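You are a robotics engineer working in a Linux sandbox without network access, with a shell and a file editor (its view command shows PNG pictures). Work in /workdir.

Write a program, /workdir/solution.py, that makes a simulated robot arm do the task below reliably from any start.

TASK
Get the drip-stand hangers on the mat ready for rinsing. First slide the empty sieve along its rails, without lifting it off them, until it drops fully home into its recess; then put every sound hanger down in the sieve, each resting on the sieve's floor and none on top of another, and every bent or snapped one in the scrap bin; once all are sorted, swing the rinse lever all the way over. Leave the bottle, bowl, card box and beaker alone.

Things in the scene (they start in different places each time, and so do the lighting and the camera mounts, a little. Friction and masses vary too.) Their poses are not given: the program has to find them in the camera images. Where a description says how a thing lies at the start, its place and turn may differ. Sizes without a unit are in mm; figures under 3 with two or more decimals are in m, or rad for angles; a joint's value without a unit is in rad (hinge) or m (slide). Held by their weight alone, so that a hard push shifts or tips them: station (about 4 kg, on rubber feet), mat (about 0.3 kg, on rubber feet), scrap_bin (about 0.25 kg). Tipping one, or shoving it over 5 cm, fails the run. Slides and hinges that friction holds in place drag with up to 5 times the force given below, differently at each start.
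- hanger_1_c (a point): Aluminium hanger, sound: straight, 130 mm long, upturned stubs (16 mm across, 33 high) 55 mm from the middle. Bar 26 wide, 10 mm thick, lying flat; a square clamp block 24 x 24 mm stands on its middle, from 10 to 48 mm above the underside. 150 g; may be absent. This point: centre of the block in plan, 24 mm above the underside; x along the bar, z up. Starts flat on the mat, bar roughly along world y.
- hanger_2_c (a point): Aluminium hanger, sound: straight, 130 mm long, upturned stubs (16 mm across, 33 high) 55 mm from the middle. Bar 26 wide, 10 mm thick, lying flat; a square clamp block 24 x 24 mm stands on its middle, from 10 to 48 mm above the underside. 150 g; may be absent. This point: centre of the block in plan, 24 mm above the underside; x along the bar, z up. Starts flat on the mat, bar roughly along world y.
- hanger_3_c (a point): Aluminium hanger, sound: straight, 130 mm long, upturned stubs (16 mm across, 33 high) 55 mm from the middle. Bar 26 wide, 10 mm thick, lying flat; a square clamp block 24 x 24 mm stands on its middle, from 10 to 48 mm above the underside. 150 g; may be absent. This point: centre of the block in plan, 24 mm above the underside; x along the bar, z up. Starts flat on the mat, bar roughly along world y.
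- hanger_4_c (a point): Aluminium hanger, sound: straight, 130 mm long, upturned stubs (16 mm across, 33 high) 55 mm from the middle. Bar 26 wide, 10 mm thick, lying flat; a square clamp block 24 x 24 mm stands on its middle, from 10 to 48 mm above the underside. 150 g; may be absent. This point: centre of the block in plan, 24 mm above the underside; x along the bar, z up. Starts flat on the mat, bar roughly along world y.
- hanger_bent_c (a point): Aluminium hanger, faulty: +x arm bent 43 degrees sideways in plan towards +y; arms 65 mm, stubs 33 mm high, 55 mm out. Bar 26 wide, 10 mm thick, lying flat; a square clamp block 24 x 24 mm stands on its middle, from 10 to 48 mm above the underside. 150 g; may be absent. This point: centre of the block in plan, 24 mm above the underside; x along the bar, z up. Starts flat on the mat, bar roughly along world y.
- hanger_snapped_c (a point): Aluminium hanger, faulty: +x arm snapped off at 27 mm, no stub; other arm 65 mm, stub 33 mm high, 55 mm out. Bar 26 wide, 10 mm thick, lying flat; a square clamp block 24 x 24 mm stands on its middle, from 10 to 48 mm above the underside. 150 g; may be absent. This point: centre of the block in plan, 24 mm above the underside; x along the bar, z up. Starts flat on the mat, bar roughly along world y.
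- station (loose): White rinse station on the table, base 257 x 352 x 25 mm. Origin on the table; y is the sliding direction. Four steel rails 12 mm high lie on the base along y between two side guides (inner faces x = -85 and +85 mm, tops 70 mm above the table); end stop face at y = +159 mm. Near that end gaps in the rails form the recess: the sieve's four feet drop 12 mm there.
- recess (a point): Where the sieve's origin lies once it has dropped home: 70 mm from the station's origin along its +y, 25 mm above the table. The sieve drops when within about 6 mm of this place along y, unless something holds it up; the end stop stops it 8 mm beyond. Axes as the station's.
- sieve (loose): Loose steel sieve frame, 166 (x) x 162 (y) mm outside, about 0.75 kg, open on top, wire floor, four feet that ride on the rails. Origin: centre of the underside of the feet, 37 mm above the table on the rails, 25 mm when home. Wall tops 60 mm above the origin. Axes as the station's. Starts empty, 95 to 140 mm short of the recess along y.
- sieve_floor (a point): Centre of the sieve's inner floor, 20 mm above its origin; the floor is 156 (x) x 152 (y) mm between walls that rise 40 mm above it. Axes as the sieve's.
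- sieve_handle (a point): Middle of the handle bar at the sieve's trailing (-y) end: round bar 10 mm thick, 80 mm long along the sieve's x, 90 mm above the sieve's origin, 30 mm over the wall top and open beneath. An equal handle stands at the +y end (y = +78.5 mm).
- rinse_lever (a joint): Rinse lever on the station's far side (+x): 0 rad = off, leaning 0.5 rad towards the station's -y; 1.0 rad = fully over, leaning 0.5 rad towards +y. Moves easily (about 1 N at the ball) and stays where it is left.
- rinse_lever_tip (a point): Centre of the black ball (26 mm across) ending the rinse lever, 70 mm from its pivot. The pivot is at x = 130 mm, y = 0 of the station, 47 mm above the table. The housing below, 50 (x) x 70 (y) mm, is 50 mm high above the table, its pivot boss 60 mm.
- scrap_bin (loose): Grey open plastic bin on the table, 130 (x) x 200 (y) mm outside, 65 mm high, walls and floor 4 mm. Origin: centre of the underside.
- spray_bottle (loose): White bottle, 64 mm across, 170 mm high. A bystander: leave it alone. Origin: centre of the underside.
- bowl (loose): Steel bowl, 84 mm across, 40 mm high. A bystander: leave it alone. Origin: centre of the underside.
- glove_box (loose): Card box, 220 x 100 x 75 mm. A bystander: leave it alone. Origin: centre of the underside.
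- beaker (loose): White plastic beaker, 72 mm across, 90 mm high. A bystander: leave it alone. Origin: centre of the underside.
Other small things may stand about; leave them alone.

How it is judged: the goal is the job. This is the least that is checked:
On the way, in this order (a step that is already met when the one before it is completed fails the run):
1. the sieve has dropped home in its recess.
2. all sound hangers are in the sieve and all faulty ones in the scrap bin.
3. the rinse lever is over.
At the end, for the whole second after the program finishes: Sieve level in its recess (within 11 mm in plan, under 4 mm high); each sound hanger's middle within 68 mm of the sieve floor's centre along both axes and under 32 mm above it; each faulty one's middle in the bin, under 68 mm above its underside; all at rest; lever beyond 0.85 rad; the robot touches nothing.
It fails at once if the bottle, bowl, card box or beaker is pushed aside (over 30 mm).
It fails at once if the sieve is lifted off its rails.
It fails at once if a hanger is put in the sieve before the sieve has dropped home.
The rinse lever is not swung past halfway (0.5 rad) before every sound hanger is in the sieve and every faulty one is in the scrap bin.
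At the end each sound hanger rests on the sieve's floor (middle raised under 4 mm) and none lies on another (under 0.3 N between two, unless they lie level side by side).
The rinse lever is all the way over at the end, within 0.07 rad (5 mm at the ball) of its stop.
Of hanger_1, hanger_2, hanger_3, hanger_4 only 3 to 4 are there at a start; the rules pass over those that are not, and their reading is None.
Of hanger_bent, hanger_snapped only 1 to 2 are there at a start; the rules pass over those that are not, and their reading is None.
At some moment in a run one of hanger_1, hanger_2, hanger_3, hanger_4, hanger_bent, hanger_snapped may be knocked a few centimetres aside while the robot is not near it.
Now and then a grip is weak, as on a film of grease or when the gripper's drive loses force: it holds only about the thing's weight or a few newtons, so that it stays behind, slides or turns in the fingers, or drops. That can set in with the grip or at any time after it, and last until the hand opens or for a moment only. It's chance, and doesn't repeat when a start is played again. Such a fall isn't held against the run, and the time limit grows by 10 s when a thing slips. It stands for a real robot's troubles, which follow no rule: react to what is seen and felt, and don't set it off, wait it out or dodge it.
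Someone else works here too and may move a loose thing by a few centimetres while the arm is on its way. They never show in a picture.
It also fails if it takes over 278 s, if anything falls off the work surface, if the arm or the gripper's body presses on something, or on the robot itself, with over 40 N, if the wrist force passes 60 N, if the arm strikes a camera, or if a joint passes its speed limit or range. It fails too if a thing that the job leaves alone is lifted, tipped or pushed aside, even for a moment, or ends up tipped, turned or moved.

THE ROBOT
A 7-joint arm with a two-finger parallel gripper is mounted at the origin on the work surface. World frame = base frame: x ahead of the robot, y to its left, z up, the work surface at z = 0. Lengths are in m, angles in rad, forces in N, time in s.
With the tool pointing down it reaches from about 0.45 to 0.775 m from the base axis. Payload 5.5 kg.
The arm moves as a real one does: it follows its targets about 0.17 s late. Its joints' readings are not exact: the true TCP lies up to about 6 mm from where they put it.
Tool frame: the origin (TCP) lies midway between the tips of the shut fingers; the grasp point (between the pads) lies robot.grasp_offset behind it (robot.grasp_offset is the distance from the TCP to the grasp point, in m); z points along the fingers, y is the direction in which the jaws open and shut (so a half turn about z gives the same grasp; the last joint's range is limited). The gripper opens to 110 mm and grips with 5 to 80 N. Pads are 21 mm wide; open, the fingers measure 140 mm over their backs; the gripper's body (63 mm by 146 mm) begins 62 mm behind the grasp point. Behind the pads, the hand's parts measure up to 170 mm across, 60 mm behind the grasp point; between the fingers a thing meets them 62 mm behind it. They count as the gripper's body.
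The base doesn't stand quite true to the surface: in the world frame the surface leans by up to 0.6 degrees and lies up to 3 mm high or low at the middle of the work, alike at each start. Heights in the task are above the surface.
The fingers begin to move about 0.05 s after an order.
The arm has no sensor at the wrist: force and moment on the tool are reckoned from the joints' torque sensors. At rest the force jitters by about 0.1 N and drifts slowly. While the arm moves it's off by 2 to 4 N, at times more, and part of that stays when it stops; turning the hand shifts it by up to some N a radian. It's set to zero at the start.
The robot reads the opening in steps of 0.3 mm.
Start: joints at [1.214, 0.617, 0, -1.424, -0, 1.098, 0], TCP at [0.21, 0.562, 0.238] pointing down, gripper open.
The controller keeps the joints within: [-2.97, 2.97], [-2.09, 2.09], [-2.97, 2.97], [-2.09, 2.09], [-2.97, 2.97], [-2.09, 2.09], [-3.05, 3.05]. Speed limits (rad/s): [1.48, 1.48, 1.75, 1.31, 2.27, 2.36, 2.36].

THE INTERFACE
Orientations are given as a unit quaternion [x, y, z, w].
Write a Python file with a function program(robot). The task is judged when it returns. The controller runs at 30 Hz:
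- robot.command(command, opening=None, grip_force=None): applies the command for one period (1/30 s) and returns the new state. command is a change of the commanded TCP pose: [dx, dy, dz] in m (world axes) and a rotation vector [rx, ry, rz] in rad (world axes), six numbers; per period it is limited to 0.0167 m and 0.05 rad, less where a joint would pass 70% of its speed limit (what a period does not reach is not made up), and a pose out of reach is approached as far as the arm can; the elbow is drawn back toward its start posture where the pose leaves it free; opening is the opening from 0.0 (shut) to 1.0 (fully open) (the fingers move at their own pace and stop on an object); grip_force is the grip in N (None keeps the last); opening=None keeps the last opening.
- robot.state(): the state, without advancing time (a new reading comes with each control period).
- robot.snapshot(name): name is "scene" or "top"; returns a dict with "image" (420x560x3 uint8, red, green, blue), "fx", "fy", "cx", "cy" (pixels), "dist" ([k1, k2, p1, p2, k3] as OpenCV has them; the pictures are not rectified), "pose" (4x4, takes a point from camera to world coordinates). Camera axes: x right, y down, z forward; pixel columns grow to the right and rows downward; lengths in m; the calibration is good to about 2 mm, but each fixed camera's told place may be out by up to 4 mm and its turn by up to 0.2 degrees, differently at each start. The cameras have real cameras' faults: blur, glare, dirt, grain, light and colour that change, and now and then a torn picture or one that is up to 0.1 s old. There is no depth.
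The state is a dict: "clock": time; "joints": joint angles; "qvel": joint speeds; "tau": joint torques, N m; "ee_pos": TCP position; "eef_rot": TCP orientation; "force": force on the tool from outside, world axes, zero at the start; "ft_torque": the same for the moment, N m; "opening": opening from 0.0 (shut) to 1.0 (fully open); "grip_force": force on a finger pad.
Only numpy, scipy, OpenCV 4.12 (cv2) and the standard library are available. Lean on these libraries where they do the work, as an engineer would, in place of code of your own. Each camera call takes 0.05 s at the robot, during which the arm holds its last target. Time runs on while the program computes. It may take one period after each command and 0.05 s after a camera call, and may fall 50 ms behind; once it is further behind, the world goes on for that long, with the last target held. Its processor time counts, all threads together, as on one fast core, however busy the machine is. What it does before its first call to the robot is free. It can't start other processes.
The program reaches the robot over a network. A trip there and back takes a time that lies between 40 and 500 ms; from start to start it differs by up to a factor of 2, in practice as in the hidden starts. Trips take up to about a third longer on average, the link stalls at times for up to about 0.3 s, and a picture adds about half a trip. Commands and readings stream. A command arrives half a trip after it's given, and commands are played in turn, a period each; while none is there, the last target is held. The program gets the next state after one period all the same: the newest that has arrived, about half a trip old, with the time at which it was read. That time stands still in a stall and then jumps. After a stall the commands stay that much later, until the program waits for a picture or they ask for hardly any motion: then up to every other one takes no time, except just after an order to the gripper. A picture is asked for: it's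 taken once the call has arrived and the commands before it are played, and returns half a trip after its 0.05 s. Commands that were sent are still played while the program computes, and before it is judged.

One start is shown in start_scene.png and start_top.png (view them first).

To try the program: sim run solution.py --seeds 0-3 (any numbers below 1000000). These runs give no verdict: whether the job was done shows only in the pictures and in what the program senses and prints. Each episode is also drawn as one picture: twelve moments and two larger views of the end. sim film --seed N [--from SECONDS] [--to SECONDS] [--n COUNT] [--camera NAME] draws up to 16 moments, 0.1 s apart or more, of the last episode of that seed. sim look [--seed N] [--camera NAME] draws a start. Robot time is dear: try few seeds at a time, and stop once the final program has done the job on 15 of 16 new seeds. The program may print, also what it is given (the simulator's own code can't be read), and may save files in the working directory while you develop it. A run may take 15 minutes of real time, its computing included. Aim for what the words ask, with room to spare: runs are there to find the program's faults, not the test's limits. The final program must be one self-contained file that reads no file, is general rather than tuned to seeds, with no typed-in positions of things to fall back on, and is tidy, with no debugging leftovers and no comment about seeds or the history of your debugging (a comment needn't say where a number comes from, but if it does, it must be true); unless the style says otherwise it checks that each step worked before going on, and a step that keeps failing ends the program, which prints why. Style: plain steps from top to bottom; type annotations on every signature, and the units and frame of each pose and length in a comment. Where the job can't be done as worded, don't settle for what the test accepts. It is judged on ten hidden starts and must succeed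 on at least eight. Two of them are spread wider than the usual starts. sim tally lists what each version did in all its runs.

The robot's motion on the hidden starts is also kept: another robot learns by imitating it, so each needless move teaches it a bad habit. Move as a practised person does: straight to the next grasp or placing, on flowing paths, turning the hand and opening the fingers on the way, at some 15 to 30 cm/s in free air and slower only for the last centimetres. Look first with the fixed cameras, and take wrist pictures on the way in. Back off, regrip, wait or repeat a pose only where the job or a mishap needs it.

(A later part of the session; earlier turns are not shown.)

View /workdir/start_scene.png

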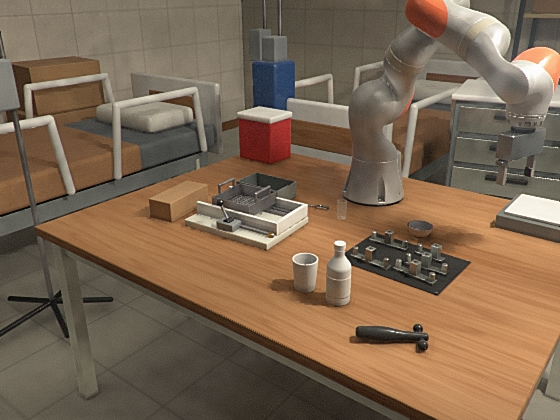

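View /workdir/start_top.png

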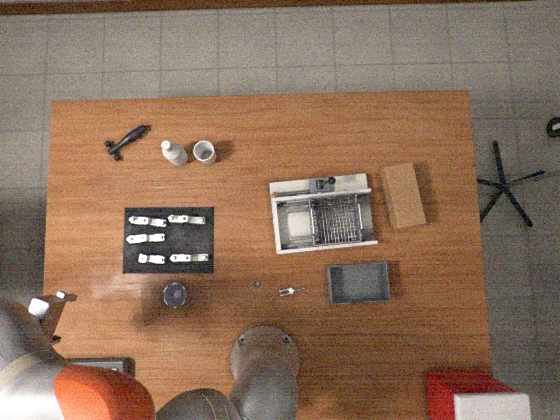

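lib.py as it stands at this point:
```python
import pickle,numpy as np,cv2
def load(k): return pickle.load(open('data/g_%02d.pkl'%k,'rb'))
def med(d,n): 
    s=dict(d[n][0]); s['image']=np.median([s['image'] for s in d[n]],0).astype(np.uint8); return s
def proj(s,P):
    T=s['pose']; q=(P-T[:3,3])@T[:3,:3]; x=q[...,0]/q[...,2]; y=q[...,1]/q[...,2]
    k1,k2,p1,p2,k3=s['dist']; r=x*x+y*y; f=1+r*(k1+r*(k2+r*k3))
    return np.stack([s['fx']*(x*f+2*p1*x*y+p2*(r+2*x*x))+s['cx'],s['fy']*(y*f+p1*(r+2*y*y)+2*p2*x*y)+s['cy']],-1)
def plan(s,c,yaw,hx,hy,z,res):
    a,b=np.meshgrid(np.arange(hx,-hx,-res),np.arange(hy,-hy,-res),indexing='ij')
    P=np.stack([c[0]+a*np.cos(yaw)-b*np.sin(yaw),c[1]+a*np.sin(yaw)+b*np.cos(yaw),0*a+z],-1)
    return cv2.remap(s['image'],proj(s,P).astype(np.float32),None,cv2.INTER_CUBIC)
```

```bash
cd /workdir; cat > solution.py <<'E'
"""Slide the sieve home, sort the drip-stand hangers and swing the rinse lever.

Lengths are in m, angles in rad and forces in N unless a comment says otherwise.
A flat pose is [x, y, yaw] in the world frame.
A tool pose is [x, y, z, turn, tilt] in the world frame. At turn 0 the jaws open along world y;
tilt swings the tool about that jaw axis, a positive one moving the wrist along the turned +x.
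"""
from collections import deque
from dataclasses import dataclass
from typing import Any, Iterator, Optional

import cv2
import numpy as np
from scipy.ndimage import gaussian_filter1d
from scipy.optimize import minimize
from scipy.spatial.transform import Rotation

cv2.setNumThreads(1)

Array = np.ndarray
Solid = list[Array]  # convex parts, each given by its corners (m, the thing's own frame)
Leg = tuple[Array, float]  # tool pose to go to, and speed on the way there (m/s)


class Failure(Exception):
    """A step kept failing."""


# ------------------------------------------------------------------ shapes

def turned(angle: float) -> Array:
    """Matrix of a turn in the plane."""
    return np.array([[np.cos(angle), -np.sin(angle)], [np.sin(angle), np.cos(angle)]])


def to_world(frame: Array, points: Any) -> Array:
    """World [x, y] of points given in a flat pose's frame."""
    return np.asarray(points)[..., :2] @ turned(frame[2]).T + frame[:2]


def to_local(frame: Array, points: Array) -> Array:
    """[x, y] in a flat pose's frame of world points."""
    return (points[..., :2] - frame[:2]) @ turned(frame[2])


def nearest_angle(angle: float, near: float, period: float) -> float:
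    """The angle, shifted by whole periods to lie nearest to another."""
    return near + (angle - near + period / 2) % period - period / 2


def box(x: tuple[float, float], y: tuple[float, float], z: tuple[float, float]) -> Array:
    """Corners (m) of a box from its extents in mm."""
    return np.array([[a, b, c] for a in x for b in y for c in z]) / 1000


def hanger_arm(degrees: float) -> Solid:
    """One arm with its stub, pointing this way in the hanger's frame."""
    rim = np.arange(8) * np.pi / 4
    stub = np.array([[55 + 8 * np.cos(a), 8 * np.sin(a), z] for a in rim for z in (10, 33)]) / 1000
    swing = Rotation.from_euler("z", degrees, degrees=True)
    return [swing.apply(box((0, 65), (-13, 13), (0, 10))), swing.apply(stub)]


def rolled(solid: Solid, roll: int) -> Solid:
    """A hanger upright (roll 0) or on its side, block towards roll * y and origin under the block."""
    if roll == 0:
        return solid
    return [np.c_[p[:, 0], roll * (p[:, 2] - SIDE_GRIP), (0.013 - roll * p[:, 1]).clip(0)] for p in solid]


BLOCK_TOP = 0.048  # above a hanger's underside
HALF_BAR = 0.013  # half of a bar's width
UPRIGHT_GRIP = 0.025  # fingertips above the underside of an upright hanger
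SIDE_GRIP = 0.029  # pads' centre line from the underside of a hanger that lies on its side
BLOCK = box((-12, 12), (-12, 12), (10, 48))
UPRIGHT = {"sound": [BLOCK, *hanger_arm(180), *hanger_arm(0)],
           "bent": [BLOCK, *hanger_arm(180), *hanger_arm(43)],
           "snapped": [BLOCK, *hanger_arm(180), box((0, 27), (-13, 13), (0, 10))]}
SHAPES = {(kind, roll): rolled(solid, roll) for kind, solid in UPRIGHT.items() for roll in (0, 1, -1)}
STATION = [box((-97, 160), (-176, 176), (0, 25)), box((-97, 97), (159, 171), (25, 70)),
           box((-97, -85), (-171, 171), (25, 70)), box((85, 97), (-171, 171), (25, 70))]
STATION_HOLLOWS = [box((-76, 76), (7, 149), (70, 70)), box((-83, 83), (-176, -10), (50, 50))]  # sieve at home
MAT = [box((-115, 115), (-160, 160), (0, 3))]
BIN = [box((-65, 65), (-100, 100), (0, 65))]
SIEVE_INSIDE = np.array([0.078, 0.076])  # half sizes, sieve frame
BIN_INSIDE = np.array([0.061, 0.096])  # half sizes, bin frame
SIEVE_HOME = 0.078  # station y of the sieve's centre against the end stop
HANDLE = 0.0785  # from the sieve's centre to either handle, along y
HANDLE_BACK = HANDLE + 0.005  # from the sieve's centre to a handle's outer side
SIEVE_FLOOR, RAIL_TOP, BIN_FLOOR, MAT_TOP = 0.045, 0.037, 0.004, 0.003  # above the table


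# ------------------------------------------------------------------ the arm

PERIOD = 1 / 30  # s
SHOULDER = np.array([0.0, 0.0, 0.36])  # world
UPPER_ARM, FOREARM, WRIST_TO_TCP = 0.42, 0.40, 0.284
NEAREST, FARTHEST = 0.425, 0.775  # usable distance from the shoulder to the wrist
STROKE, FINGER = 0.110, 0.015  # full opening, and a finger's thickness
FIRM, LIGHT = 40.0, 6.0  # grips: to carry, and to let the fingers give way on contact
BUMP = 6.0  # rise in upward force that counts as contact
FAST, BRISK, SLOW, CREEP = 0.27, 0.18, 0.08, 0.012  # m/s
CRUISE = 0.172  # world z of the TCP at which a carried hanger clears the sieve's handles


def attitude(pose: Array) -> Rotation:
    """World orientation of the tool at a tool pose."""
    return Rotation.from_euler("ZY", [pose[3], np.pi + pose[4]])


def wrist(pose: Array) -> Array:
    """World position of the wrist's centre at one or many tool poses."""
    turn, tilt = pose[..., 3], pose[..., 4]
    back = np.stack([np.sin(tilt) * np.cos(turn), np.sin(tilt) * np.sin(turn), np.cos(tilt)], -1)
    return pose[..., :3] + WRIST_TO_TCP * back


def reach(pose: Array) -> Array:
    """Distance from the shoulder to the wrist at one or many tool poses."""
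    return np.linalg.norm(wrist(pose) - SHOULDER, axis=-1)


def overreach(*poses: Array) -> float:
    """How far the worst of these tool poses lies outside the usable reach."""
    distances = reach(np.array(poses))
    return np.abs(distances - distances.clip(NEAREST, FARTHEST)).max()


def tilted_to_reach(*poses: Array) -> list[Array]:
    """The tool poses with the smallest common extra tilt that brings them all within reach."""
    options = [np.array(poses) + [0, 0, 0, 0, tilt] for tilt in sorted(np.arange(-20, 21) * 0.02, key=abs)]
    return list(min(options, key=lambda option: overreach(*option)))


def at_height(pose: Array, z: float) -> Array:
    """The same tool pose at world height z."""
    return np.r_[pose[:2], z, pose[3:]]


def raised(pose: Array, dz: float) -> Array:
    """The same tool pose, dz higher."""
    return at_height(pose, pose[2] + dz)


def arm_spheres(pose: Array) -> Array:
    """Rows of [x, y, z, radius] (world) that together cover the arm at a tool pose."""
    joint, span = wrist(pose), reach(pose)
    along = (joint - SHOULDER) / span
    up = np.array([0, 0, 1]) - along[2] * along
    run = (span**2 + UPPER_ARM**2 - FOREARM**2) / (2 * span)
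    elbow = SHOULDER + run * along + np.sqrt(max(UPPER_ARM**2 - run**2, 0)) * up / np.linalg.norm(up)
    body, jaws = pose[:3] + 0.37 * (joint - pose[:3]), 0.05 * attitude(pose).apply([0, 1, 0])
    links = [([*SHOULDER, 0.09], [*elbow, 0.105]), ([*elbow, 0.085], [*joint, 0.08]),
             ([*joint, 0.075], [*pose[:3], 0.025]), ([*(body - jaws), 0.045], [*(body + jaws), 0.045])]
    return np.vstack([np.linspace(*link, 8) for link in links])


class Arm:
    """Streams smooth paths to the robot, and keeps the commanded tool pose and the newest state."""

    def __init__(self, robot: Any) -> None:
        self.robot = robot
        self.state = robot.state()
        self.rotation = Rotation.from_quat(self.state["eef_rot"])
        jaws = self.rotation.apply([0, 1, 0])
        self.pose = np.r_[self.state["ee_pos"], np.arctan2(-jaws[0], jaws[1]), 0.0]
        self.lifts = deque([self.state["force"][2]], maxlen=15)  # recent upward forces on the tool
        self.order = (1.0, LIGHT)

    @property
    def gap(self) -> float:
        """Measured distance between the pads."""
        return self.state["opening"] * STROKE

    @property
    def bumped(self) -> bool:
        """Whether something has just begun to push the tool up."""
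        return self.state["force"][2] - np.median(self.lifts) > BUMP

    def set_jaws(self, gap: float, force: float) -> None:
        """Order a gap between the pads and a grip force; they go out with the next commands."""
        self.order = (gap / STROKE, force)

    def step(self, pose: Array) -> None:
        """Command a tool pose for one period."""
        rotation = attitude(pose)
        change = np.r_[pose[:3] - self.pose[:3], (rotation * self.rotation.inv()).as_rotvec()]
        self.state = self.robot.command(change, *self.order)
        self.pose, self.rotation = pose, rotation
        self.lifts.append(self.state["force"][2])

    def wait(self, seconds: float) -> None:
        """Hold the commanded pose."""
        for _ in range(round(seconds / PERIOD)):
            self.step(self.pose)

    def follow(self, legs: list[Leg], settle: float = 0.0) -> Iterator[None]:
        """Flow through the legs and hold for `settle` s, yielding after each period."""
        points, speeds = [self.pose], []
        for goal, speed in legs:
            points += list(np.linspace(points[-1], goal, 21)[1:])
            speeds += [speed] * 20
        path = np.array(points)
        # Swing round the base where a straight line would fold the elbow too far.
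        offset = wrist(path) - SHOULDER
        least = np.sqrt(((NEAREST - 0.008) ** 2 - offset[:, 2] ** 2).clip(0))
        path[:, :2] += offset[:, :2] * (least / np.hypot(offset[:, 0], offset[:, 1]) - 1).clip(0)[:, None]
        # Time each piece by its speed and by the rates (rad/s) of turn, tilt and elbow.
        bend = np.arccos(((reach(path) ** 2 - UPPER_ARM**2 - FOREARM**2) / (2 * UPPER_ARM * FOREARM)).clip(-1, 1))
        pieces = np.abs(np.diff(path, axis=0))
        durations = np.max([np.linalg.norm(pieces[:, :3], axis=1) / speeds, pieces[:, 3] / 0.9,
                            pieces[:, 4] / 0.6, np.abs(np.diff(bend)) / 0.7], axis=0)
        times = np.r_[0.0, np.cumsum(durations + 1e-6)]
        # Smoothing over time rounds the corners and eases the start and the stop.
        window = np.hanning(16 if max(speeds) > BRISK else 9)[1:-1]
        ticks = np.arange(2 - len(window), (times[-1] + settle) / PERIOD + len(window)) * PERIOD
        tracks = [np.convolve(np.interp(ticks, times, track), window / window.sum(), "valid") for track in path.T]
        for pose in np.transpose(tracks):
            self.step(pose)
            yield

    def move(self, legs: list[Leg], settle: float = 0.0) -> None:
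        """Flow through the legs to their end and hold for `settle` s."""
        for _ in self.follow(legs, settle):
            pass

    def recoil(self) -> None:
        """Take the load off after a contact, by going back to just above where it was felt."""
        goal = at_height(self.pose, self.state["ee_pos"][2] + 0.004)
        for pose in np.linspace(self.pose, goal, 5)[1:]:
            self.step(pose)


# ------------------------------------------------------------------ seeing

CELL = 0.0025  # side of a plan's pixel
PLAN_CORNER = np.array([0.1, -0.75])  # world [x, y] of a plan's first pixel
PLAN_SIZE = (320, 600)  # pixels along world x and y
HOLE_WEIGHT = 0.35  # what the dark hole in a block's top adds to a match


def project(shot: dict, points: Array) -> Array:
    """Pixels at which a camera sees world points."""
    matrix = np.array([[shot["fx"], 0, shot["cx"]], [0, shot["fy"], shot["cy"]], [0, 0, 1]])
    inverse = np.linalg.inv(shot["pose"])
    turn = cv2.Rodrigues(inverse[:3, :3])[0]
    return cv2.projectPoints(points, turn, inverse[:3, 3], matrix, np.asarray(shot["dist"]))[0][:, 0]


def plan_map(shot: dict) -> Array:
    """For each pixel of the plan, the camera pixel that shows that spot of the table."""
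    matrix = np.array([[shot["fx"], 0, shot["cx"]], [0, shot["fy"], shot["cy"]], [0, 0, 1]])
    table = np.array([[CELL, 0, PLAN_CORNER[0]], [0, CELL, PLAN_CORNER[1]], [0, 0, 0], [0, 0, 1]])
    rays = (np.linalg.inv(shot["pose"]) @ table)[:3]
    return cv2.initUndistortRectifyMap(matrix, np.asarray(shot["dist"]), np.linalg.inv(rays), np.eye(3),
                                       PLAN_SIZE, cv2.CV_32FC2)[0]


def paint(size: tuple[int, int], parts: list[Array], grow: int = 0) -> Array:
    """Mask (width, height) of the hulls of sets of pixels, grown by some pixels."""
    mask = np.zeros(size[::-1], np.uint8)
    for part in parts:
        cv2.fillConvexPoly(mask, cv2.convexHull(np.round(part * 16).astype(np.int32)), 1, shift=4)
    return cv2.dilate(mask, square(2 * grow + 1)) > 0


def square(side: int) -> Array:
    """A square kernel."""
    return np.ones((side, side), np.uint8)


def window_of(image: Array, corner: Array, size: Array, zoom: float = 1.0) -> Array:
    """A piece (width, height) of the zoomed image from a corner pixel on; zero beyond the image."""
    return cv2.warpAffine(image, np.array([[zoom, 0, -corner[0]], [0, zoom, -corner[1]]]), tuple(map(int, size)))


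class Plan:
    """A top picture laid out on the table, with maps (0 to 1) of the cues that tell things apart."""

    def __init__(self, shot: dict) -> None:
        self.eye = shot["pose"][:3, 3]  # world
        colour = cv2.remap(shot["image"], plan_map(shot), None, cv2.INTER_LINEAR).astype(np.float32)
        soft = cv2.GaussianBlur(colour, (0, 0), 0.8)
        wood = np.median(soft[::6, ::6], axis=(0, 1))
        level = float(wood.mean())
        self.light = cv2.transform(colour, np.full((1, 3), 1 / 3 / level))  # brightness, the wood's being 1
        # The table is orange; everything to be handled is grey.
        warmth = 2 * (soft[..., 0] - soft[..., 2]) / (soft[..., 0] + wood[0]) * wood[0] / (wood[0] - wood[2])
        self.grey = (1.15 - 1.3 * warmth).clip(0, 1)
        # A hanger is grey, brighter than what it lies on, wider than a wire and narrower than 6 cm.
        shine = cv2.morphologyEx(self.light * ((self.grey - 0.2) / 0.5).clip(0, 1), cv2.MORPH_OPEN, square(3))
        ground = cv2.blur(cv2.morphologyEx(shine, cv2.MORPH_OPEN, square(25)), (5, 5))
        self.metal = ((shine - ground) / (0.8 * (255 / level - ground)).clip(0.25, 0.9)).clip(0, 1)
        # The hole in its block is a dark dot with brightness all round it.
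        ring = np.abs(np.hypot(*np.mgrid[-4:5, -4:5]) - 3.4) < 0.5
        smooth = cv2.GaussianBlur(self.light, (0, 0), 0.6)
        around = cv2.erode(smooth, ring.astype(np.uint8))
        dots = ((around - smooth) / around.clip(0.8) / 0.2).clip(0, 1)
        self.holes = np.sqrt((2.5 * cv2.GaussianBlur(dots, (0, 0), 1.3) - 0.1).clip(0, 1))

    def pixels(self, points: Array, pose: Array, z: float = 0.0) -> Array:
        """Plan pixels of points in the frame of a flat pose that lies at height z."""
        parallax = self.eye[2] / (self.eye[2] - points[:, 2:] - z)
        return (self.eye[:2] + (to_world(pose, points) - self.eye[:2]) * parallax - PLAN_CORNER) / CELL

    def mask(self, solid: Solid, pose: Array, z: float = 0.0, grow: int = 0) -> Array:
        """Where the plan shows a solid at a flat pose and height z."""
        return paint(PLAN_SIZE, [self.pixels(part, pose, z) for part in solid], grow)

    def hidden_by(self, tool: Array) -> Array:
        """Where the arm covers the plan at a tool pose."""
        mask, spheres = np.zeros(PLAN_SIZE[::-1], np.uint8), arm_spheres(tool)
        for centre, (z, radius) in zip(self.pixels(spheres[:, :3], np.zeros(3)), spheres[:, 2:]):
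            size = radius * self.eye[2] / (self.eye[2] - z) / CELL
            cv2.circle(mask, (int(centre[0]), int(centre[1])), int(size), 1, -1)
        return mask > 0

    def stencil(self, solid: Solid, pose: Array, z: float, zoom: float) -> tuple[Array, Array]:
        """A small mask of the solid in the zoomed plan, and the pixel of the mask's corner."""
        parts = [self.pixels(part, pose, z) * zoom for part in solid]
        corner = np.floor(np.vstack(parts).min(axis=0)).astype(int) - 2
        size = np.ceil(np.vstack(parts).max(axis=0)).astype(int) + 3 - corner
        return paint(tuple(size), [part - corner for part in parts]).astype(np.uint8), corner

    def search(self, cue: Array, solid: Solid, centre: Array, span: float, yaws: Array, z: float = 0.0,
               holes: Optional[Array] = None, zoom: float = 0.5) -> Array:
        """The flat pose within `span` of world `centre` at which the cue best fills the solid's outline."""
        steps = int(span / CELL * zoom)
        cue = cv2.GaussianBlur(cue, (0, 0), 0.4 / zoom)
        far = np.hypot(*np.mgrid[-steps:steps + 1, -steps:steps + 1]) / steps
        bonus = -0.05 * far
        if holes is not None:
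            top = self.pixels(np.array([[0, 0, BLOCK_TOP]]), np.r_[centre, 0], z)[0]
            bonus += HOLE_WEIGHT * window_of(cv2.dilate(holes, square(2)), top * zoom - steps, far.shape, zoom)
        found = []
        for yaw in yaws:
            inside, corner = self.stencil(solid, np.r_[centre, yaw], z, zoom)
            outside = cv2.dilate(inside, square(5)) - inside
            template = (inside / inside.sum() - outside / outside.sum()).astype(np.float32)
            piece = window_of(cue, corner - steps, np.add(inside.shape[::-1], 2 * steps), zoom)
            _, score, _, spot = cv2.minMaxLoc(cv2.matchTemplate(piece, template, cv2.TM_CCORR) + bonus)
            found.append((score, np.r_[centre + (np.array(spot) - steps) * CELL / zoom, yaw]))
        return max(found, key=lambda item: item[0])[1]

    def refine(self, cue: Array, solid: Solid, pose: Array, z: float = 0.0,
               holes: Optional[Array] = None) -> tuple[float, Array]:
        """The nearby flat pose with the sharpest drop of the cue across the outline, after its score."""
        for depth in (2.5, 1.5):  # plan pixels sampled on either side of the outline
            inside, corner = self.stencil(solid, pose, z, 3.0)
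            outline = max(cv2.findContours(inside, cv2.RETR_EXTERNAL, cv2.CHAIN_APPROX_NONE)[0], key=len)[:, 0]
            normals = (np.roll(outline, 3, axis=0) - np.roll(outline, -3, axis=0))[:, ::-1] * [1.0, -1.0]
            normals /= np.linalg.norm(normals, axis=1, keepdims=True) + 1e-9
            pivot, top = self.pixels(np.array([[0, 0, 0.01], [0, 0, BLOCK_TOP]]), pose, z)
            probes = np.stack([(outline + corner) / 3 + k * depth * normals - pivot for k in (-1, -0.5, 0.5, 1)])
            probes, radius = probes[:, ::1 + len(outline) // 160], np.abs(probes).max()

            def cost(shift: Array) -> float:
                """Minus the score after a shift [x, y, turn at the rim], in plan pixels."""
                spots = probes @ turned(shift[2] / radius).T + pivot + shift[:2]
                levels = cv2.remap(cue, spots.astype(np.float32), None, cv2.INTER_LINEAR).mean(axis=1)
                hole = 0.0 if holes is None else cv2.getRectSubPix(holes, (1, 1), tuple(top + shift[:2]))[0, 0]
                return (levels[2:].sum() - levels[:2].sum()) / 2 - HOLE_WEIGHT * hole

            simplex = np.vstack([np.zeros(3), 0.6 * depth * np.eye(3)])
            best = minimize(cost, simplex[0], method="Nelder-Mead",
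                            options={"initial_simplex": simplex, "xatol": 0.1, "fatol": 1.0})
            pose = pose + np.r_[best.x[:2] * CELL, best.x[2] / radius]
        return -best.fun, pose

    def locate(self, cue: Array, solid: Solid, name: str) -> Array:
        """Flat pose of a large thing anywhere in the plan."""
        middle = PLAN_CORNER + CELL * np.array(PLAN_SIZE) / 2
        pose = self.search(cue, solid, middle, 0.7, np.radians(np.arange(-40, 41, 8)), zoom=0.25)
        pose = self.search(cue, solid, pose[:2], 0.03, pose[2] + np.radians(np.arange(-6, 7, 2)))
        score, pose = self.refine(self.grey, solid, pose)
        if score < 0.2:
            raise Failure(f"the {name} is not to be found in the top picture")
        return pose

    def sieve_offset(self, station: Array) -> float:
        """Station y of the sieve's centre on its rails, from the bright lines of its two end walls."""
        ys = np.arange(-0.2, 0.2, 0.001)
        xs = np.r_[-0.075:-0.044:0.002, 0.045:0.076:0.002]
        rims = self.pixels(np.array([[x, y, RAIL_TOP + 0.06] for x in xs for y in ys]), station)
        strip = cv2.remap(self.light, rims.reshape(len(xs), -1, 2).astype(np.float32), None, cv2.INTER_CUBIC)
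        ridges = -gaussian_filter1d(strip.mean(axis=0), 3.0, order=2)
        centres = np.arange(-0.085, -0.01, 0.001)
        return centres[np.argmax(np.minimum(np.interp(centres - HANDLE, ys, ridges),
                                            np.interp(centres + HANDLE, ys, ridges)))]


def texture(shot: dict) -> Array:
    """A picture's fine detail, which changes little with light and shade."""
    level = np.log(cv2.cvtColor(shot["image"], cv2.COLOR_RGB2GRAY).astype(np.float32) + 25)
    return cv2.GaussianBlur(level, (0, 0), 1.0) - cv2.GaussianBlur(level, (0, 0), 4.0)


# ------------------------------------------------------------------ what is known of the table

SEEN = 0.3  # least score of a match with a hanger
SLOT_GAP, LEAST_GAP = 0.007, 0.003  # wanted and least room beside a hanger in the sieve
WALL_GAP = 0.014, 0.008  # the same towards a wall


@dataclass(eq=False)
class Hanger:
    """One hanger, as last seen or put down."""
    kind: str
    pose: Array  # flat pose
    roll: int = 0  # 0 upright, 1 or -1 on its side
    lost: bool = False  # the pose is only a guess, and needs a look
    fallen: bool = False  # it came to rest by itself, at a height that is not certain
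    binned: bool = False
    tries: int = 0
    looks: Optional[tuple[Array, Array]] = None  # its mask in the scene picture, and the texture there

    @property
    def solid(self) -> Solid:
        """Its shape as it lies."""
        return SHAPES[self.kind, self.roll]

    def corners(self, frame: Array) -> Array:
        """Its corners' [x, y] in a flat pose's frame."""
        return to_local(frame, to_world(self.pose, np.vstack(self.solid)))


class Table:
    """Finds the station, mat, bin and hangers in the pictures, and keeps track of them."""

    def __init__(self, robot: Any) -> None:
        self.robot = robot
        scene = robot.snapshot("scene")
        shots = [robot.snapshot("top") for _ in range(3)]
        plan = self.plan = Plan({**shots[0], "image": np.sort([shot["image"] for shot in shots], axis=0)[1]})
        self.station = plan.locate(plan.grey * (1.75 * plan.light - 0.4).clip(0.3, 1), STATION, "station")
        rest = plan.grey * ~plan.mask(STATION, self.station)
        self.mat = plan.locate(rest, MAT, "mat")
        self.bin = plan.locate(rest * ~plan.mask(MAT, self.mat), BIN, "scrap bin")
        self.sieve_start = plan.sieve_offset(self.station)  # station y
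        self.hangers = self.survey()
        for hanger in self.hangers:
            self.remember(hanger, scene)
        # Whatever else looks like metal (bowl, bottle, small tools) must never be taken for a hanger.
        known = plan.mask(MAT, self.mat, grow=6) | plan.mask(STATION, self.station) | plan.mask(BIN, self.bin, grow=3)
        self.clutter = cv2.dilate(plan.metal * ~known, square(3))

    @property
    def sieve(self) -> Array:
        """Flat pose of the sieve at home."""
        return np.r_[to_world(self.station, [0, SIEVE_HOME]), self.station[2]]

    def in_sieve(self, pose: Array) -> bool:
        """Whether a world point lies over the sieve's floor."""
        return bool(np.all(np.abs(to_local(self.sieve, pose)) < SIEVE_INSIDE))

    def off_station(self, pose: Array) -> float:
        """How far a world point lies outside the station's base in plan; negative inside."""
        local, base = to_local(self.station, pose), STATION[0][:, :2]
        return np.max([base.min(axis=0) - local, local - base.max(axis=0)])

    def floor(self, pose: Array) -> float:
        """Height of what a hanger would lie on at a world point."""
        if self.off_station(pose) < 0:
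            return SIEVE_FLOOR if self.in_sieve(pose) else RAIL_TOP
        return MAT_TOP

    def match(self, cue: Array, holes: Array, kind: str, roll: int, centre: Array, span: float,
              yaws: Array) -> tuple[float, Hanger]:
        """The best match with a hanger of this kind and roll within `span` of world `centre`, after its score."""
        plan, solid, z = self.plan, SHAPES[kind, roll], self.floor(centre)
        dots = holes if roll == 0 else None
        pose = plan.search(cue, solid, centre[:2], span, yaws, z, dots)
        floor = self.floor(pose)
        pose[:2] += (plan.eye[:2] - pose[:2]) * (floor - z) / plan.eye[2]
        score, pose = plan.refine(cue, solid, pose, floor, dots)
        return score, Hanger(kind, pose, roll)

    def survey(self) -> list[Hanger]:
        """All hangers on the mat, the best match first."""
        plan, hangers = self.plan, []
        free = plan.mask(MAT, self.mat, grow=5) & ~plan.mask(STATION, self.station, grow=1)
        left = {"sound": 4, "bent": 1, "snapped": 1}
        along_y = np.radians(np.arange(45, 136, 10))
        while any(left.values()):
            matches = [self.match(plan.metal * free, plan.holes * free, kind, 0, self.mat, 0.17,
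                                  along_y if kind == "sound" else np.r_[along_y, -along_y])
                       for kind in left if left[kind]]
            # A snapped hanger's outline also fits part of a whole one, so it must fit better to win.
            score, hanger = max(matches, key=lambda item: item[0] - 0.08 * (item[1].kind == "snapped"))
            if score < SEEN + 0.08:
                break
            hangers.append(hanger)
            left[hanger.kind] -= 1
            free &= ~plan.mask(hanger.solid, hanger.pose, MAT_TOP, grow=1)
        if left["sound"] > 1 or left["bent"] + left["snapped"] > 1:
            raise Failure(f"too few hangers are seen on the mat: {[hanger.kind for hanger in hangers]}")
        return hangers

    def remember(self, hanger: Hanger, scene: dict) -> None:
        """Keep how a hanger looks in a scene picture, where no other hanger stands in front of it."""
        def mask(thing: Hanger) -> Array:
            """Where the scene picture shows a hanger."""
            parts = [np.c_[to_world(thing.pose, part), part[:, 2] + self.floor(thing.pose)] for part in thing.solid]
            return paint(scene["image"].shape[1::-1], [project(scene, part) for part in parts], grow=1)

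        own, eye = mask(hanger), scene["pose"][:2, 3]
        for other in self.hangers:
            if np.linalg.norm(other.pose[:2] - eye) < np.linalg.norm(hanger.pose[:2] - eye):
                own &= ~mask(other)
        hanger.looks = (own, texture(scene)[own])

    def unmoved(self, hanger: Hanger) -> bool:
        """Whether the scene camera still shows the hanger as it did; a doubt gets a second picture."""
        own, before = hanger.looks
        return own.sum() < 40 or any(np.corrcoef(before, texture(self.robot.snapshot("scene"))[own])[0, 1] > 0.6
                                     for _ in range(2))

    def track_frame(self, solid: Solid, pose: Array, hidden: Array) -> Array:
        """New flat pose of the station or the bin; the old one if it is hidden or has not moved."""
        plan = self.plan
        if hidden[plan.mask(solid, pose, grow=6)].mean() > 0.1:
            return pose
        cue = plan.grey * ~hidden
        guess = plan.search(cue, solid, pose[:2], 0.06, pose[2] + np.radians(np.arange(-12, 13, 6)))
        score, new = plan.refine(cue, solid, guess)
        return new if score > 0.25 and np.linalg.norm(new[:2] - pose[:2]) > 0.003 else pose

    def track_hangers(self, hangers: list[Hanger], hidden: Array) -> list[Hanger]:
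        """Match these hangers anew, marking those that are missing as lost; gives the ones seen."""
        plan, seen = self.plan, []
        free = ~hidden & (~plan.mask(STATION, self.station, grow=1) | plan.mask(STATION_HOLLOWS, self.station))
        metal = (plan.metal - self.clutter).clip(0)

        def covered(hanger: Hanger) -> bool:
            """Whether the arm is in the way of the top camera."""
            return hidden[plan.mask(hanger.solid, hanger.pose, self.floor(hanger.pose))].mean() > 0.05

        for hanger in sorted(hangers, key=lambda each: each.lost):
            if covered(hanger):
                continue
            cue, holes = metal * free, plan.holes * free
            score, new = self.match(cue, holes, hanger.kind, hanger.roll, hanger.pose, 0.02,
                                    hanger.pose[2] + np.radians([-8, 0, 8]))
            if hanger.lost or score < SEEN + 0.1 or np.linalg.norm(new.pose[:2] - hanger.pose[:2]) > 0.006:
                # It is not where it was: leave the other hangers out, and search all round.
                others = np.zeros_like(free)
                for other in self.hangers:
                    if other is not hanger and other not in seen and not other.lost and not other.binned:
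                        others |= plan.mask(other.solid, other.pose, self.floor(other.pose))
                rolls = (0, 1, -1) if hanger.lost else (hanger.roll,)
                tries = [self.match(cue * ~others, holes * ~others, hanger.kind, roll, hanger.pose,
                                    0.2 if hanger.lost else 0.09, np.radians(np.arange(0, 360, 12)))
                         for roll in rolls if (hanger.kind, roll) != ("sound", -1)]
                score, new = max([(score, new), *tries], key=lambda item: item[0])
            hanger.lost = score < SEEN or covered(new)
            if not hanger.lost:
                hanger.pose, hanger.roll = new.pose, new.roll
                free &= ~plan.mask(hanger.solid, hanger.pose, self.floor(hanger.pose))
                seen.append(hanger)
        return seen

    def look(self, tool: Array, held: Optional[Hanger] = None) -> None:
        """Update all that the arm, at this tool pose, leaves in view; with a hanger in hand, only where it can go."""
        scene = None if held else self.robot.snapshot("scene")
        self.plan = Plan(self.robot.snapshot("top"))
        hidden = self.plan.hidden_by(tool)
        self.station = self.track_frame(STATION, self.station, hidden)
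        self.bin = self.track_frame(BIN, self.bin, hidden)
        wanted = [hanger for hanger in self.hangers if hanger is not held and not hanger.binned
                  and (held is None or self.in_sieve(hanger.pose))]
        for hanger in self.track_hangers(wanted, hidden):
            if scene:
                self.remember(hanger, scene)

    def is_sorted(self, hanger: Hanger) -> bool:
        """Whether a hanger lies in the bin, or squarely on the sieve's floor clear of those put there before it."""
        if hanger.binned or hanger.lost:
            return hanger.binned
        if hanger.kind != "sound":
            return bool(np.all(np.abs(hanger.corners(self.bin)) < BIN_INSIDE + 0.005))
        askew = abs(nearest_angle(hanger.pose[2] - self.station[2] - np.pi / 2, 0, np.pi))
        inside = np.all(np.abs(hanger.corners(self.sieve)) < SIEVE_INSIDE + 0.006)
        core = box((-62, 62), (-10, 10), (0, 0))
        hulls = [cv2.convexHull(to_world(each.pose, core).astype(np.float32) * 1000)
                 for each in self.hangers[:self.hangers.index(hanger) + 1]]
        overlaps = any(cv2.intersectConvexConvex(hulls[-1], hull)[0] > 0 for hull in hulls[:-1])
        return bool(hanger.roll == 0 and inside and askew < 0.4 and not overlaps)

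    def slot(self, hanger: Hanger) -> Optional[float]:
        """Sieve x at which this hanger can lie, as far along +x as there is room; None if there is none."""
        spans = sorted(((xs.max(), xs.min()) for xs in
                        (other.corners(self.sieve)[:, 0] for other in self.hangers
                         if other is not hanger and self.in_sieve(other.pose))), reverse=True)
        rooms = []
        for gap, wall in zip((SLOT_GAP, LEAST_GAP), WALL_GAP):
            highs = np.minimum.accumulate([SIEVE_INSIDE[0] - wall] + [low - gap for _, low in spans])
            lows = np.array([high + gap for high, _ in spans] + [wall - SIEVE_INSIDE[0]])
            rooms.append((highs - HALF_BAR, lows + HALF_BAR))
        for high, low, tight_high, tight_low in zip(*rooms[0], *rooms[1]):
            if tight_high >= tight_low:
                return high if high >= low else np.clip((high + low) / 2, tight_low, tight_high)
        return None

    def clear_spot(self, hanger: Hanger) -> Array:
        """World [x, y] on the mat that is well away from the other hangers, and near its middle if it can be."""
        spots = to_world(self.mat, [[x, y] for x in (0, -0.035, 0.035, -0.07, 0.07) for y in (0, 0.08, -0.08)])
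        others = np.vstack([other.corners(np.zeros(3)) for other in self.hangers if other is not hanger])
        return max(spots, key=lambda spot: min(np.linalg.norm((others - spot) / [0.5, 1], axis=1).min(), 0.2))


# ------------------------------------------------------------------ the job

STRADDLE = 0.044  # gap that puts each finger midway between a hanger's block and its stubs
EMPTY = 0.007  # below this gap the fingers hold nothing


class Job:
    """The steps of the work."""

    def __init__(self, robot: Any) -> None:
        self.arm = Arm(robot)
        for tries_left in (2, 1, 0):
            try:
                self.table = Table(robot)
                break
            except Failure:
                if not tries_left:
                    raise
        self.bias = np.zeros(2)  # world [x, y]: where the arm feels a thing, less where the camera sees it

    def tool(self, frame: Array, x: float, y: float, z: float, turn: float = 0.0) -> Array:
        """Tool pose at [x, y] and `turn` in a flat pose's frame, at world height z."""
        return np.r_[to_world(frame, [x, y]) + self.bias, z, frame[2] + turn, 0.0]

    def arch(self, goal: Array, start: Optional[Array] = None) -> list[Leg]:
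        """Legs up, over everything and down to a tool pose, with the corners cut away from the station."""
        start = self.arm.pose if start is None else start
        way = np.r_[goal[:2] - start[:2], 0, 0, 0]
        length = np.linalg.norm(way) + 1e-9
        first, last = (np.clip(self.table.off_station(end) - 0.1, 0, min(0.1, length / 3)) / length
                       for end in (start, goal))
        top = max(CRUISE, goal[2])
        return [(at_height(start, max(start[2], 0.115)), BRISK), (at_height(start + first * way, max(top, start[2])), FAST),
                (at_height(goal - last * way, top), FAST), (at_height(goal, max(goal[2], 0.115)), FAST), (goal, BRISK)]

    def step_aside(self, spots: list[Array], held: Optional[Hanger] = None) -> None:
        """Swing the arm as little as it takes to bare the table round some world points, and look."""
        plan, pose = self.table.plan, self.arm.pose
        areas = [plan.mask([box((-100, 100), (-110, 110), (40, 40))], np.r_[spot[:2], 0]) for spot in spots]
        area, now = np.any(areas, axis=0), np.arctan2(pose[1], pose[0])
        posts = [np.array([0.5 * np.cos(a), 0.5 * np.sin(a), 0.2, np.clip(pose[3], a - 1.5, a + 1.5), pose[4] if held else 0])
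                 for a in sorted(np.arange(-0.9, 1.35, 0.1), key=lambda a: abs(a - now))]
        post = min(posts, key=lambda each: (plan.hidden_by(each) & area).sum())
        self.arm.move(self.arch(post), settle=0.15)
        self.table.look(post, held)

    def push(self, path: list[Leg], gap: float, force: float) -> Optional[float]:
        """Push along the station's +y with the back of an open finger, until a stop presses the finger in.

        Gives the station y of the finger's back at the stop, or None if none was felt.
        """
        arm = self.arm
        arm.set_jaws(gap, force)
        arm.move(path, settle=0.3)
        back = to_local(self.table.station, arm.state["ee_pos"][:2] - self.bias)[1] + arm.gap / 2 + FINGER
        pressed = gap - arm.gap
        away = np.r_[turned(self.table.station[2]) @ [0, -pressed / 2 - 0.008], 0, 0, 0]
        arm.move([(arm.pose + away, SLOW)])
        return back if pressed > 0.003 else None

    def slide_sieve_home(self) -> None:
        """Push the trailing handle until the sieve has dropped into the recess and meets the end stop."""
        table, gap = self.table, 0.05
        lead, stop = gap / 2 + FINGER, SIEVE_HOME - HANDLE_BACK
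        for force in (5.0, 8.0, 10.0):
            start, near, end = tilted_to_reach(*(self.tool(table.station, 0, y - lead, 0.103) for y in
                                                 (table.sieve_start - HANDLE_BACK - 0.028, stop - 0.02, stop + 0.01)))
            felt = self.push(self.arch(start) + [(near, 0.11), (end, 0.06)], gap, force)
            if felt is not None and abs(felt - stop) < 0.012:
                self.bias = turned(table.station[2]) @ [0, felt - stop]
                return
            self.step_aside([table.station, table.sieve])
        raise Failure("the sieve does not reach the end stop")

    def grasp_pose(self, hanger: Hanger, across: bool) -> Array:
        """Tool pose that grips a hanger's block, with the jaws along its bar or across it."""
        table, pose = self.table, hanger.pose.copy()
        if table.in_sieve(pose):  # keep the fingers off the side walls
            pose[:2] = to_world(table.sieve, to_local(table.sieve, pose).clip([-0.058, -1], [0.058, 1]))
        grasp = self.tool(pose, 0, 0, table.floor(pose) + (0.008 if hanger.roll else UPRIGHT_GRIP - 0.002),
                          0.0 if across else -np.pi / 2)
        bearing = np.arctan2(grasp[1], grasp[0])
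        if hanger.roll and hanger.kind == "sound" and not across:  # the block must point to the tool's turned -x
            grasp[3] = np.clip(nearest_angle(grasp[3], bearing, 2 * np.pi), bearing - 2.9, bearing + 2.9)
        else:
            grasp[3] = nearest_angle(grasp[3], bearing / 2, np.pi)
        return grasp

    def destination(self, hanger: Hanger, grasp: Array, square_grip: bool) -> tuple[str, Array]:
        """Where a hanger held at this grasp goes next, and the tool pose there."""
        table, height = self.table, grasp[2] - self.table.floor(hanger.pose)
        yaw = hanger.pose[2] - grasp[3]  # of the bar, from the tool's turn
        if hanger.kind != "sound":
            turn = nearest_angle(np.pi / 2 - yaw, 0, np.pi)
            bend = np.sin(turn + yaw) if hanger.kind == "bent" else 0.0  # 1 when the bent arm points to the bin's -x
            x = 0.025 * bend + 0.008 if hanger.kind == "bent" else -0.03
            name, pose = "bin", self.tool(table.bin, x, -0.015 * bend, BIN_FLOOR + height + 0.003, turn)
        elif square_grip and hanger.roll == 0 and table.slot(hanger) is not None:
            off_centre = to_local(np.r_[grasp[:2] - self.bias, grasp[3]], hanger.pose)[0]
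            name, pose = "sieve", self.tool(table.sieve, table.slot(hanger) - off_centre, 0, SIEVE_FLOOR + height)
        else:
            turn = np.pi / 2 if square_grip and hanger.roll else nearest_angle(np.pi / 2 - yaw, 0.3, np.pi)
            name, pose = "mat", self.tool(np.r_[table.clear_spot(hanger), 0], 0, 0, MAT_TOP + height, turn)
        return name, np.r_[pose[:4], grasp[4]]

    def reach_for(self, hanger: Hanger, grasp: Array, gap: float) -> bool:
        """Bring the open fingers round a hanger's block; False if it has moved or something is in the way."""
        arm, table = self.arm, self.table
        wary = hanger.fallen or table.in_sieve(hanger.pose)
        hover = raised(grasp, 0.05 + 0.03 * hanger.fallen * min(hanger.tries, 2))
        if np.linalg.norm(arm.pose[:2] - grasp[:2]) < 0.01 and abs(arm.pose[3] - grasp[3]) < 0.1:
            arm.set_jaws(gap, LIGHT)
            arm.move([(hover, SLOW)], settle=0.2)
        else:
            for _ in arm.follow(self.arch(hover)):
                if arm.pose[2] > 0.15:
                    arm.set_jaws(gap, LIGHT)
        if not wary and not table.unmoved(hanger):
            return False
        for _ in arm.follow([(grasp, CREEP if wary else SLOW)], settle=0.15):
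            if arm.bumped:
                short = arm.state["ee_pos"][2] - grasp[2]
                arm.recoil()
                return short < 0.012
        return True

    def grip(self, hanger: Hanger) -> bool:
        """Close on a hanger, looking meanwhile at where it will go; a grip that feels weak is taken again."""
        arm = self.arm
        arm.set_jaws(0, FIRM)
        arm.wait(0.1)
        self.table.look(arm.pose, hanger)
        arm.wait(0.1)
        if arm.gap > EMPTY and arm.state["grip_force"] < 0.7 * FIRM:
            arm.wait(0.2)
        if arm.gap > EMPTY and arm.state["grip_force"] < 0.7 * FIRM:
            arm.set_jaws(arm.gap + 0.015, LIGHT)
            arm.wait(0.3)
            arm.set_jaws(0, FIRM)
            arm.wait(0.5)
        return arm.gap > EMPTY

    def let_go(self) -> None:
        """Open the fingers just clear of what they hold."""
        self.arm.set_jaws(max(self.arm.gap + 0.016, 0.04), LIGHT)
        self.arm.wait(0.1)

    def set_down(self, way: list[Leg], place: Array, feel_from: float) -> Optional[float]:
        """Carry the held hanger along a way and lower it to a tool pose, lightly over the last `feel_from`.

        Gives how much too early it touched down, or None if it was lost.
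        """
        arm = self.arm
        legs = way + [(raised(place, 0.014), 0.07), (raised(place, -0.005), 0.04)]
        lowering = False
        for _ in arm.follow(legs, settle=0.3):
            if arm.gap < EMPTY:
                return None
            if not lowering and np.linalg.norm(arm.pose[:2] - place[:2]) < 0.003 and arm.pose[2] < place[2] + feel_from:
                lowering = True
                if arm.state["grip_force"] > 0.9 * FIRM:  # a weak grip gives way as it is
                    arm.set_jaws(0, LIGHT)
            if lowering and arm.bumped:
                break
        return arm.state["ee_pos"][2] - place[2]

    def carry(self, hanger: Hanger, grasp: Array, square_grip: bool) -> str:
        """Take the held hanger to its destination and let go; gives where it lies, or "lost"."""
        arm, table = self.arm, self.table
        lift = []
        if table.in_sieve(hanger.pose):  # come up midway between the handles, which overhang the floor
            middle = self.tool(table.sieve, to_local(table.sieve, grasp[:2] - self.bias)[0], 0, grasp[2] + 0.025)
            lift = [(raised(grasp, 0.008), 0.05), (np.r_[middle[:3], grasp[3:]], 0.05)]
        for _ in range(3):
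            name, place = self.destination(hanger, grasp, square_grip)
            feel_from = 0.055 if name == "sieve" else 0.075
            way = lift + self.arch(raised(place, feel_from), lift[-1][0] if lift else None)
            early = self.set_down(way, place, feel_from + 0.01)
            if early is None:
                return "lost"
            if early < (0.022 if name == "sieve" else 0.036) or name == "mat":
                self.let_go()
                hanger.pose = np.r_[place[:2] - self.bias, hanger.pose[2] + place[3] - grasp[3]]
                hanger.binned, hanger.fallen = name == "bin", name == "mat" and not square_grip
                hanger.lost = name == "sieve" and early > 0.005
                return name
            arm.recoil()
            arm.set_jaws(0, FIRM)
            self.step_aside([place], hanger)
            lift = []
        raise Failure(f"something is in the way of the {hanger.kind} hanger in the {name}")

    def stand_up(self, hanger: Hanger) -> None:
        """Right the hanger between the open fingers, which lies on its side with its block towards turned -x."""
        arm = self.arm
        start = np.r_[arm.pose[:2], MAT_TOP + 0.013, arm.pose[3], -0.62]
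        end = np.r_[start[:2], MAT_TOP + SIDE_GRIP, start[3], 0.86]
        arm.move([(raised(arm.pose, 0.015), SLOW), (raised(start, 0.012), SLOW)])
        for _ in arm.follow([(start, CREEP)], settle=0.15):
            if arm.bumped:
                arm.recoil()
                break
        arm.set_jaws(0, FIRM)
        arm.wait(0.5)
        arm.move([(raised(start, 0.04), SLOW), (raised(end, 0.03), SLOW)])
        self.set_down([], end, 0.03)
        self.let_go()
        arm.wait(0.3)
        arm.move([(np.r_[end[:2], 0.1, end[3], 0.5], BRISK)])
        hanger.lost = True

    def next_hanger(self) -> Optional[Hanger]:
        """The hanger to move next, or None when all are sorted."""
        table = self.table
        waiting = [hanger for hanger in table.hangers if not table.is_sorted(hanger)]
        # Strays in the sieve first, then the faulty, then the sound from far to near; tumbled ones need an empty mat.
        hanger = min(waiting, default=None, key=lambda each: (
            not table.in_sieve(each.pose), each.kind == "sound", each.roll != 0, -each.pose[0]))
        if hanger is None or hanger.kind != "sound" or table.in_sieve(hanger.pose) or table.slot(hanger) is not None:
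            return hanger
        # No gap in the sieve is wide enough: close up the hangers in it.
        inside = [(to_local(table.sieve, each.pose)[0], each) for each in table.hangers if table.in_sieve(each.pose)]
        for x, each in sorted(inside, key=lambda item: -item[0]):
            slot, low = table.slot(each), each.corners(table.sieve)[:, 0].min()
            if slot is not None and slot - HALF_BAR > low + 0.003:
                return each
        raise Failure("no room can be made in the sieve")

    def move_hanger(self, hanger: Hanger) -> None:
        """Try once to take a hanger to where it belongs; a mishap leaves it marked as lost."""
        arm, table = self.arm, self.table
        hanger.tries += 1
        if hanger.tries > 7:
            raise Failure(f"a {hanger.kind} hanger cannot be moved to its place")
        # The jaws go along the bar, which leaves room beside it; across is for a fallen one that won't come so.
        along = tilted_to_reach(self.grasp_pose(hanger, False))[0]
        across = overreach(along) > 0.006 or (hanger.fallen and hanger.tries % 3 == 0)
        grasp = self.grasp_pose(hanger, across)
        grasp, _ = tilted_to_reach(grasp, self.destination(hanger, grasp, not across)[1])
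        if not self.reach_for(hanger, grasp, 0.07 if across else STRADDLE):
            hanger.lost = True
            return
        gripped = self.grip(hanger)
        square_grip = not across and abs(arm.gap - 0.024) < 0.002
        if not gripped or not (square_grip or across or hanger.fallen):
            self.let_go()
            hanger.lost = True
            return
        name, place = self.destination(hanger, arm.pose, square_grip)
        crowded = name == "mat" and square_grip and hanger.roll == 0 and not table.in_sieve(hanger.pose)
        if crowded or overreach(place) > 0.007 or any(each.lost for each in table.hangers):
            self.let_go()  # the look has shown a change that must be dealt with first
            return
        table.hangers.sort(key=lambda each: each is hanger)
        grasp = arm.pose
        name = self.carry(hanger, grasp, square_grip)
        if name == "lost":
            spot = arm.state["ee_pos"]
            arm.set_jaws(STRADDLE, LIGHT)
            if spot[2] > grasp[2] + 0.04 or np.linalg.norm(spot[:2] - grasp[:2]) > 0.005:  # else it stayed behind
                hanger.pose[:2], hanger.lost, hanger.fallen = spot[:2], True, True
        elif name == "mat":
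            near = [each for each in table.hangers if np.linalg.norm(each.pose[:2] - hanger.pose[:2]) < 0.17]
            if square_grip and hanger.roll and len(near) == 1:
                self.stand_up(hanger)
            hanger.lost = True
        elif self.next_hanger() is not None:
            table.look(arm.pose)

    def sort_hangers(self) -> None:
        """Move hangers until every one is known to be in its place."""
        table = self.table
        while True:
            for _ in range(4):
                missing = [hanger.pose for hanger in table.hangers if hanger.lost]
                if not missing:
                    break
                self.step_aside(missing[:1])
            else:
                raise Failure("a hanger is nowhere to be seen")
            hanger = self.next_hanger()
            if hanger is None:
                return
            self.move_hanger(hanger)

    def swing_lever(self) -> None:
        """Push the lever's ball along its arc until the stop is felt."""
        table, gap = self.table, 0.04
        lead, stop = gap / 2 + FINGER + 0.013, 0.07 * np.sin(0.5)  # TCP behind the ball's centre; the ball's last y
        for force in (8.0, 10.0, 12.0):
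            # [y, z] of the TCP in the station's frame; the fingertip rises with the ball and its roll.
            arc = [(0.07 * np.sin(a) - lead, 0.034 + 0.07 * np.cos(a) + 0.008 * a) for a in np.linspace(-0.5, 0.5, 5)]
            points = [(arc[0][0] - 0.018, arc[0][1]), *arc, (arc[-1][0] + 0.009, arc[-1][1])]
            start, *swing = tilted_to_reach(*(self.tool(table.station, 0.13, y, z) for y, z in points))
            felt = self.push(self.arch(start) + [(pose, 0.07) for pose in swing], gap, force)
            if felt is not None and felt + 0.013 > stop - 0.005:
                self.arm.move([(raised(self.arm.pose, 0.05), BRISK)], settle=0.2)
                return
            self.step_aside([table.station, table.sieve])
        raise Failure("the rinse lever does not reach its stop")


def program(robot: Any) -> None:
    """Do the whole job, or print why it had to be given up."""
    try:
        job = Job(robot)
        job.slide_sieve_home()
        job.table.look(job.arm.pose)
        job.sort_hangers()
        job.swing_lever()
    except Failure as failure:
        print(f"Stopped: {failure}.")
E
cat > off.py <<'E'
import pickle,numpy as np,cv2,time,solution as S
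from lib import load
class Fake:
    def __init__(s,top,scene): s.p={'top':list(top),'scene':list(scene)}
    def snapshot(s,n): return s.p[n].pop(0) if len(s.p[n])>1 else s.p[n][0]
def draw(t,hidden=None):
    p=t.plan; z=2; im=cv2.cvtColor(S.window_of((p.light*110).clip(0,255).astype(np.uint8),(0,0),np.array(S.PLAN_SIZE)*z,z),cv2.COLOR_GRAY2BGR)
    def o(sol,pose,h,c):
        m,k=p.stencil(sol,pose,h,z); cv2.drawContours(im,cv2.findContours(m,cv2.RETR_EXTERNAL,1,offset=tuple(map(int,k)))[0],-1,c,1)
    o(S.STATION,t.station,0,(255,255,0)); o(S.BIN,t.bin,0,(255,255,0))
    for h in t.hangers: o(h.solid,h.pose,t.floor(h.pose),(0,0,255) if h.lost else (0,255,0) if h.kind=='sound' else (255,0,255))
    if hidden is not None: cv2.drawContours(im,cv2.findContours(cv2.resize(hidden.astype(np.uint8),None,fx=z,fy=z),cv2.RETR_EXTERNAL,1)[0],-1,(0,200,255),1)
    if hidden is None: o([S.box((-83,83),(t.sieve_start*1000-81,t.sieve_start*1000+81),(97,97))],t.station,0,(0,200,255))
    return np.ascontiguousarray(im[200:1060,60:560].transpose(1,0,2)[::-1,::-1])
def sheet(T,n,name,f=1):
    T=T+[T[0]*0]*(-len(T)%n); cv2.imwrite(name,cv2.resize(np.vstack([np.hstack(T[i:i+n]) for i in range(0,len(T),n)]),None,fx=f,fy=f,interpolation=cv2.INTER_AREA))
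if __name__=='__main__':
    T=[]; m0=S.Table.match; sc=[]
    def m(*a): r=m0(*a); sc.append(r); return r
    S.Table.match=m
    for k in range(16):
        d=load(k)
        for tops in [d['top']]+[[x] for x in d['top']]:
            sc.clear(); t0=time.time()
            try: t=S.Table(Fake(tops,d['scene']))
            except S.Failure as e: print(k,e); continue
            acc=[s for s,h in sc if h in t.hangers]
            print(k,'%.2f'%(time.time()-t0),round(t.sieve_start*1000),' '.join('%s%+d:%.2f'%(h.kind[:2],np.sign(h.pose[2]),s) for h,s in zip(t.hangers,acc)),'| rest',[round(float(s),2) for s,h in sc[-2:] if len(t.hangers)<6 and h not in t.hangers])
            if len(tops)>1: T.append(draw(t))
    sheet(T,4,'a.png',.58)
E
python3 off.py
```

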